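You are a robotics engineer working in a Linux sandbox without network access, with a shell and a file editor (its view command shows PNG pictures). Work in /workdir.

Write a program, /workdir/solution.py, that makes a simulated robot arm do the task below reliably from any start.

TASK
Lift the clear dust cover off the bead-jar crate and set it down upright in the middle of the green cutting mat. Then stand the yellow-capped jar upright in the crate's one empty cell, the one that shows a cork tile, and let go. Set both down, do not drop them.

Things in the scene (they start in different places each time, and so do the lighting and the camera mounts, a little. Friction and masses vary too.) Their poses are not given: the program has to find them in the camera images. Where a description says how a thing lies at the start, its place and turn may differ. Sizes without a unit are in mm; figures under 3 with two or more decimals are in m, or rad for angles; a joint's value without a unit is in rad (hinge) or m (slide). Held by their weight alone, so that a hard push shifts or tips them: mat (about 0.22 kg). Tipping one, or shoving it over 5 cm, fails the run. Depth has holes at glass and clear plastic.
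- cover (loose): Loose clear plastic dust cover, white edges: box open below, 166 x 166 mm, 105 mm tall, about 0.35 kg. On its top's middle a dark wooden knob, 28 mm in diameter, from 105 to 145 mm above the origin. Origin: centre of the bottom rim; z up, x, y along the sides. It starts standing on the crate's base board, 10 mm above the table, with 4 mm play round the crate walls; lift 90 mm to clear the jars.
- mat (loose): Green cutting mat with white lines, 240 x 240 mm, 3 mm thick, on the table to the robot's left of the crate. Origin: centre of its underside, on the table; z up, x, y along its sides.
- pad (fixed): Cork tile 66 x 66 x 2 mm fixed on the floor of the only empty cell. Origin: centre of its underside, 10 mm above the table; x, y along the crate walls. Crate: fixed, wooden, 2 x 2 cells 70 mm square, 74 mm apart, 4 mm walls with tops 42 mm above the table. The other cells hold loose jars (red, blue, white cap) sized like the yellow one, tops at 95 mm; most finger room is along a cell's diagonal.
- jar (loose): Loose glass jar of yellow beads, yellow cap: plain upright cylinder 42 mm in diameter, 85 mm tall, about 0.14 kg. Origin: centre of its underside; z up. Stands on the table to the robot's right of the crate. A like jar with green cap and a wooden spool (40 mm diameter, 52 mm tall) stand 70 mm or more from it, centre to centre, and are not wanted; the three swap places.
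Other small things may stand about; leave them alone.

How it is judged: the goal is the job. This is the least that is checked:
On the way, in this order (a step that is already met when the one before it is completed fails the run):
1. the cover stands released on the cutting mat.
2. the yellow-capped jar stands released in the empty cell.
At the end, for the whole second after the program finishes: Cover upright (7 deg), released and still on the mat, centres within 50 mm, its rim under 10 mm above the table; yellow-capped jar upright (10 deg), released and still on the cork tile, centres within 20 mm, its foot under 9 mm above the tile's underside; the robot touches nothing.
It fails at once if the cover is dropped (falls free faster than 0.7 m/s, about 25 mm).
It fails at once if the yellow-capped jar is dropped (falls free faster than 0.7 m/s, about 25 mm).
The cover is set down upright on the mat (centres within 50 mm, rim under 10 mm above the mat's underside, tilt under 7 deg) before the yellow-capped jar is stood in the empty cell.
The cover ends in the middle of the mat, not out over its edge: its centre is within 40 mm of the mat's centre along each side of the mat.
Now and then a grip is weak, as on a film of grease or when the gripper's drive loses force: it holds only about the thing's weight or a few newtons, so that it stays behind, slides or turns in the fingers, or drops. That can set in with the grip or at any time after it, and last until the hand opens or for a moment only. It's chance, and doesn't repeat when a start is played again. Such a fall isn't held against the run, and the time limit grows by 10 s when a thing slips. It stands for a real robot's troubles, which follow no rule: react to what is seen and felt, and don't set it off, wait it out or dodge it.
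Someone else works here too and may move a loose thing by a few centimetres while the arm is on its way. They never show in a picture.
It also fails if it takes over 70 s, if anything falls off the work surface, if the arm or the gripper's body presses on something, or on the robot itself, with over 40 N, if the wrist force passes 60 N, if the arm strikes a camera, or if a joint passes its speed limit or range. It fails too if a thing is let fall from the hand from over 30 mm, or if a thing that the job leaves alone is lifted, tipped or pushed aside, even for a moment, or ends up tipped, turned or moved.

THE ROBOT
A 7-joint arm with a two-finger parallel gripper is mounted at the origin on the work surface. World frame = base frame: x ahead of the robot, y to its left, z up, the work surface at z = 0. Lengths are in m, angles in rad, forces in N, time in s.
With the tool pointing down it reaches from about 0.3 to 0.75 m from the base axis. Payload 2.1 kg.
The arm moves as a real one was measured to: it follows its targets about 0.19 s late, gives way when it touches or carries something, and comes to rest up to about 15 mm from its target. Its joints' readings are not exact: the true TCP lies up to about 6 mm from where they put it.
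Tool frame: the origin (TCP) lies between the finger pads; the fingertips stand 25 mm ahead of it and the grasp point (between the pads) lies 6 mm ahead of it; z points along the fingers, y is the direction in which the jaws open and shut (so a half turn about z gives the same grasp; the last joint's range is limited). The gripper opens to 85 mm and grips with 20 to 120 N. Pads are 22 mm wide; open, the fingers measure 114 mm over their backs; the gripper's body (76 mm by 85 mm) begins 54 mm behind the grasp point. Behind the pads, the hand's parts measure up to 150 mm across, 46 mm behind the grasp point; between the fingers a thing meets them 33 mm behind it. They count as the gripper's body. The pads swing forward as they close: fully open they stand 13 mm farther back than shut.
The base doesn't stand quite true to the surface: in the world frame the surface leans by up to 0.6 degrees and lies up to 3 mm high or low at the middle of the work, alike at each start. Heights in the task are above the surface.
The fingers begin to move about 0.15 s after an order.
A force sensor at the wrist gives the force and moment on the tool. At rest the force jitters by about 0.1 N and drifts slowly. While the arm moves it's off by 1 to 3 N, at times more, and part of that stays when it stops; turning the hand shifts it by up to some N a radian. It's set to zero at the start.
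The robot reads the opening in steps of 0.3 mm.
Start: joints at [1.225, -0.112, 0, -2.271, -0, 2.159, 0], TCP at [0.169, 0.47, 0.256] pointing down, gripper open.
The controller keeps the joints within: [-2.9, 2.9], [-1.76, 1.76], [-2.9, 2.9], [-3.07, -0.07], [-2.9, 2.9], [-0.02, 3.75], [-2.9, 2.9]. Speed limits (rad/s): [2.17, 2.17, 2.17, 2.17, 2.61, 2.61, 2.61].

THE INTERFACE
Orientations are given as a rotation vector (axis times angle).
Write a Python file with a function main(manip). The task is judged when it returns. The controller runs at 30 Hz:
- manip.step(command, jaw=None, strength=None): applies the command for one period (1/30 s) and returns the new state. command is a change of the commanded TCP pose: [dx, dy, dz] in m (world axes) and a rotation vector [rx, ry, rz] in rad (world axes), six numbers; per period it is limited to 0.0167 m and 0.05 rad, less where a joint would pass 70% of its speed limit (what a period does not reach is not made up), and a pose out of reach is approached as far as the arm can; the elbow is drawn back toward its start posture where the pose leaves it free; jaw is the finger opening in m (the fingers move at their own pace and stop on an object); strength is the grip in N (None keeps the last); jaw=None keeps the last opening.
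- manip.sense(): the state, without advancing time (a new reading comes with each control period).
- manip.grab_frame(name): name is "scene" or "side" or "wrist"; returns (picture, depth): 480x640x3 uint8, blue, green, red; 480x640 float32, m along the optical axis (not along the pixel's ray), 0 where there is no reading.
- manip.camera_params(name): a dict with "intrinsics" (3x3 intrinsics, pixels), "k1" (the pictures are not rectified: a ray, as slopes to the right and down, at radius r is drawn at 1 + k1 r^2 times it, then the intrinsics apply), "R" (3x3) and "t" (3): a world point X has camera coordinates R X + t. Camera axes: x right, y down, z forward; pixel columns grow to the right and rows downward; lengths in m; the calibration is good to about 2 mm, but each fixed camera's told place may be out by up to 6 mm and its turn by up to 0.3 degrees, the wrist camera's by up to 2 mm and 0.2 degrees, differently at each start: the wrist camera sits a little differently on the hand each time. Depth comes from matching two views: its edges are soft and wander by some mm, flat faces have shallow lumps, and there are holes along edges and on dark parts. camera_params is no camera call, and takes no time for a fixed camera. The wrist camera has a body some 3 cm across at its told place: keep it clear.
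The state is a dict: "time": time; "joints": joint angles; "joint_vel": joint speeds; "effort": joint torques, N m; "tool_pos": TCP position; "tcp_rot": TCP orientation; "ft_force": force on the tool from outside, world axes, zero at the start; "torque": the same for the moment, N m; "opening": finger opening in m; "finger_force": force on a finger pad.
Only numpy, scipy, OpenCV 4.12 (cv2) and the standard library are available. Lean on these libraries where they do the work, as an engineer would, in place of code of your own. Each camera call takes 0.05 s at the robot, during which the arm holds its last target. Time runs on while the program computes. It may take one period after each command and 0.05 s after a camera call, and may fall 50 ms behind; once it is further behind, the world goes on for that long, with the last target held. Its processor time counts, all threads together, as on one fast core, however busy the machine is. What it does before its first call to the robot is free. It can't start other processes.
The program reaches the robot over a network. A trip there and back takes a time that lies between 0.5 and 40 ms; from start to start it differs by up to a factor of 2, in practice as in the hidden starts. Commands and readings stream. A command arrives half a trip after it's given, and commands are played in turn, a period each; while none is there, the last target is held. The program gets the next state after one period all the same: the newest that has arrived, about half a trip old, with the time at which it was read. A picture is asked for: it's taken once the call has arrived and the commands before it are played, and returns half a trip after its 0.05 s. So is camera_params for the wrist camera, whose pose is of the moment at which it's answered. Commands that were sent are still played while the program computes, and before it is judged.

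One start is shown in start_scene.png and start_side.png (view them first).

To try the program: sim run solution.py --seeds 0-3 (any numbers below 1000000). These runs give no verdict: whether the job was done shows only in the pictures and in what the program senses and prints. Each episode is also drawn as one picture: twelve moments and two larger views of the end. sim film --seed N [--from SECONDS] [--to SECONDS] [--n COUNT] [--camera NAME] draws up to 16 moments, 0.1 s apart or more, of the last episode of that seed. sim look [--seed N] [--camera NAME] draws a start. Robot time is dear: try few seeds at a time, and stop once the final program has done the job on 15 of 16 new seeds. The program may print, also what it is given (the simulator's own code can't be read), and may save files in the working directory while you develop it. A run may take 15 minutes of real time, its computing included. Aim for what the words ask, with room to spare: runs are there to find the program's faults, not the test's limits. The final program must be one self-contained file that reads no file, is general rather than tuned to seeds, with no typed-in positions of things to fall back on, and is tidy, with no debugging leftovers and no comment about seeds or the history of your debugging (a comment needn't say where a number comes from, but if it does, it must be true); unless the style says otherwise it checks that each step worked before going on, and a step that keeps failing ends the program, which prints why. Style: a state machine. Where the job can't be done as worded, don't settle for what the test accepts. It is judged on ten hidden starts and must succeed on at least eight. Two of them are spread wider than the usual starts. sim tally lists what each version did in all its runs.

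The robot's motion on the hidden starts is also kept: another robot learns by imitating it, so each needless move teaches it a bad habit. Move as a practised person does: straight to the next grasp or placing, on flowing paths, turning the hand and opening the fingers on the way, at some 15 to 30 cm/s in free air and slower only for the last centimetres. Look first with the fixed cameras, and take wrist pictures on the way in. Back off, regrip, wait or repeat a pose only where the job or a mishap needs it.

View /workdir/start_scene.png

View /workdir/start_side.png

```bash
cd /workdir; ls -la; sim --help; sim run --help; sim look --help; sim film --help; python3 -c "import numpy,scipy,cv2;print(numpy.__version__,scipy.__version__,cv2.__version__)"; nproc
```

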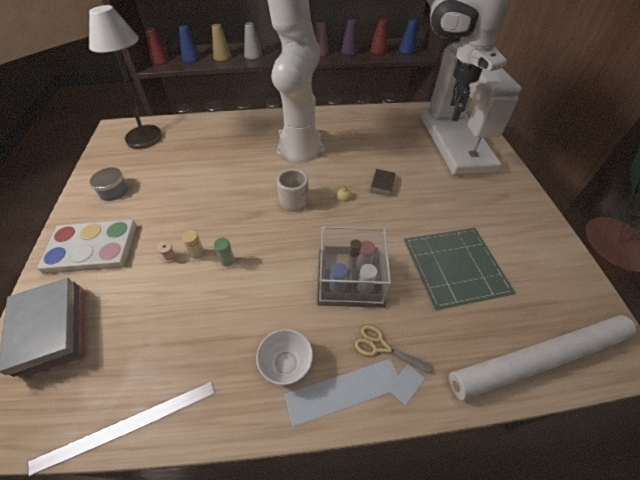

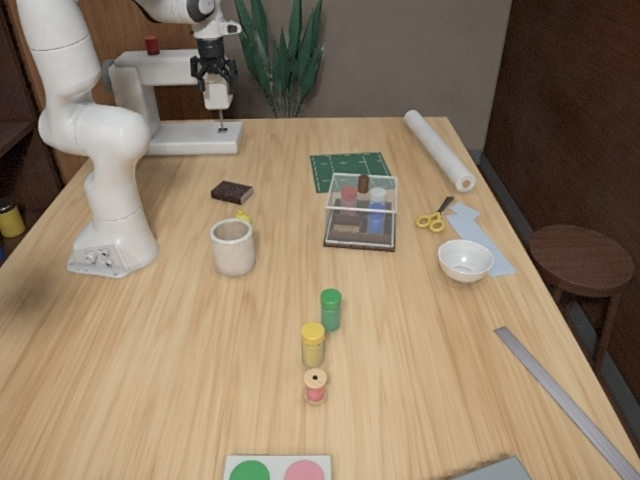

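```text
total 816
drwxr-xr-x  3 agent agent   4096 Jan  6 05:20 .
drwxr-xr-x 23 root  root    4096 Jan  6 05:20 ..
drwxr-xr-x  2 agent agent   4096 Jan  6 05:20 pics
-rw-r--r--  1 agent agent 427479 Jan  1  1970 start_scene.png
-rw-r--r--  1 agent agent 390679 Jan  1  1970 start_side.png
usage: sim [-h] {run,look,film,tally} ...

positional arguments:
  {run,look,film,tally}

options:
  -h, --help            show this help message and exit
usage: sim run [-h] [--seeds SEEDS] [--film] program

positional arguments:
  program

options:
  -h, --help     show this help message and exit
  --seeds SEEDS
  --film
usage: sim look [-h] [--seed SEED] [--camera CAMERA]

options:
  -h, --help       show this help message and exit
  --seed SEED
  --camera CAMERA
usage: sim film [-h] [--seed SEED] [--from START] [--to STOP] [--n N]
                [--camera CAMERA]

options:
  -h, --help       show this help message and exit
  --seed SEED
  --from START
  --to STOP
  --n N
  --camera CAMERA
2.3.5 1.16.1 4.12.0
4
```

```bash
cd /workdir; mkdir -p data; cat > cap.py <<'E'
import numpy as np, pickle, time, os
def main(manip):
    d={'state':manip.sense()}
    for n in ['scene','side','wrist']:
        d[n]=(manip.grab_frame(n),manip.camera_params(n))
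    print(d['state'])
    for n in ['scene','side','wrist']: print(n,d[n][1])
    k=len(os.listdir('data'))
    pickle.dump(d,open(f'data/s{k}.pkl','wb'))
E
time sim run cap.py --seeds 0-0; ls data pics; sim tally
```

```text
seed 0: ran (1.5 s)
  peaks (forces smoothed over 0.04 s; joint_speed as a share of its limit): {'wrist_N': 0.03, 'joint_speed': 0.0}
  printed:
    {'time': 0.0, 'joints': array([ 1.22499842e+00, -1.12422857e-01, -1.21829870e-04, -2.27000243e+00,
           -2.12591845e-07,  2.15937514e+00,  2.91424124e-06]), 'joint_vel': array([-0.00067507, -0.00048035, -0.00091526, -0.00041967,  0.00017623,
            0.00065063,  0.00019213]), 'effort': array([ -0.10966856, -25.88660276,  -0.21160467,  22.25579514,
             0.57885415,   2.40511309,  -0.05805707]), 'tool_pos': array([0.16967643, 0.47078948, 0.25710371]), 'tcp_rot': array([-2.56975183e+00, -1.80538663e+00, -2.29489126e-03]), 'ft_force': array([0., 0., 0.]), 'torque': array([-0.00421954, -0.00272935, -0.00634685]), 'finger_force': 0.0, 'opening': 0.085365}
    scene {'intrinsics': array([[332.52644666,   0.        , 320.9315584 ],
           [  0.        , 332.52644666, 238.70335898],
           [  0.        ,   0.        ,   1.        ]]), 'k1': -0.061955382964543206, 'R': array([[ 0.15179324,  0.98841096,  0.00160919],
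           [ 0.79375817, -0.12092936, -0.59609065],
           [-0.58898793,  0.09175984, -0.80291553]]), 't': array([-0.10307986, -0.34799249,  1.24858156])}
    side {'intrinsics': array([[477.11952559,   0.        , 316.22883906],
           [  0.        , 477.11952559, 232.72814511],
           [  0.        ,   0.        ,   1.        ]]), 'k1': -0.08203964479607069, 'R': array([[ 0.99958049, -0.02888273,  0.00215004],
           [-0.01482133, -0.57389178, -0.81879702],
           [ 0.02488298,  0.81842166, -0.57407911]]), 't': array([-0.48572026,  0.05328771,  1.1358093 ])}
    wrist {'intrinsics': array([[534.69366508,   0.        , 324.28712413],
           [  0.        , 534.69366508, 235.4779331 ],
           [  0.        ,   0.        ,   1.        ]]), 'k1': 0.049584319813075185, 'R': array([[-9.40993323e-01,  3.38424786e-01, -4.80801809e-04],
           [ 3.25717178e-01,  9.06043535e-01,  2.70172967e-01],
           [ 9.18688559e-02,  2.54074353e-01, -9.62811683e-01]]), 't': array([ 0.01213094, -0.51993102,  0.24438729])}
1 run
data:
s0.pkl

pics:
version 1, cap.py: 1 runs, on seeds 0; peak wrist force 0 N, highest fall 0 mm, largest shift of a thing to be left alone 0 mm
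The program as it stands hasn't run.

real	0m7.301s
user	0m0.049s
sys	0m0.008s
```

```bash
cd /workdir; sed -i '/print/d' cap.py; time sim run cap.py --seeds 1-11 | tail -5; ls data pics; cat > view.py <<'E'
import pickle,cv2,numpy as np
D=[pickle.load(open(f'data/s{k}.pkl','rb')) for k in range(12)]
for n in ['scene','side']:
  for h in range(2):
    ims=[d[n][0][0] for d in D[h*6:h*6+6]]
    cv2.imwrite(f'm_{n}{h}.png',np.vstack([np.hstack(ims[:3]),np.hstack(ims[3:])]))
d=D[0]
rows=[]
for n in ['scene','side','wrist']:
    im,dp=d[n][0]
    c=cv2.applyColorMap(np.clip(dp/1.6*255,0,255).astype(np.uint8),cv2.COLORMAP_TURBO);c[dp==0]=0
    rows.append(np.vstack([im,c]))
cv2.imwrite('m_d.png',np.hstack(rows))
for d in D:
    print([np.round(-d[n][1]['R'].T@d[n][1]['t'],3) for n in ['scene','side','wrist']])
E
python3 view.py
```

```text
seed 10: ran (1.49 s)
  peaks (forces smoothed over 0.04 s; joint_speed as a share of its limit): {'wrist_N': 0.03, 'joint_speed': 0.0}
seed 11: ran (1.51 s)
  peaks (forces smoothed over 0.04 s; joint_speed as a share of its limit): {'wrist_N': 0.03, 'joint_speed': 0.0}
11 run
data:
s0.pkl
s1.pkl
s10.pkl
s11.pkl
s2.pkl
s3.pkl
s4.pkl
s5.pkl
s6.pkl
s7.pkl
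s8.pkl
s9.pkl

pics:
[array([ 1.027, -0.055,  0.795]), array([ 0.458, -0.913,  0.697]), array([0.158, 0.405, 0.376])]
[array([ 1.046, -0.049,  0.781]), array([ 0.454, -0.895,  0.733]), array([0.158, 0.405, 0.376])]
[array([ 1.03 , -0.076,  0.757]), array([ 0.458, -0.899,  0.711]), array([0.158, 0.405, 0.376])]
[array([ 1.046, -0.064,  0.782]), array([ 0.438, -0.889,  0.697]), array([0.158, 0.405, 0.376])]
[array([ 1.043, -0.039,  0.782]), array([ 0.473, -0.926,  0.726]), array([0.158, 0.405, 0.376])]
[array([ 1.034, -0.067,  0.781]), array([ 0.441, -0.902,  0.717]), array([0.158, 0.405, 0.376])]
[array([ 1.029, -0.061,  0.788]), array([ 0.458, -0.912,  0.71 ]), array([0.158, 0.405, 0.376])]
[array([ 1.021, -0.072,  0.756]), array([ 0.44 , -0.917,  0.717]), array([0.158, 0.405, 0.376])]
[array([ 1.06 , -0.056,  0.756]), array([ 0.473, -0.911,  0.735]), array([0.158, 0.405, 0.376])]
[array([ 1.03 , -0.05 ,  0.779]), array([ 0.475, -0.894,  0.736]), array([0.158, 0.405, 0.376])]
[array([ 1.035, -0.048,  0.768]), array([ 0.471, -0.896,  0.719]), array([0.158, 0.405, 0.376])]
[array([ 1.022, -0.038,  0.78 ]), array([ 0.465, -0.915,  0.739]), array([0.158, 0.405, 0.376])]

real	0m24.646s
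user	0m0.051s
sys	0m0.018s
```

View /workdir/m_scene0.png

View /workdir/m_scene1.png

View /workdir/m_side0.png

View /workdir/m_d.png

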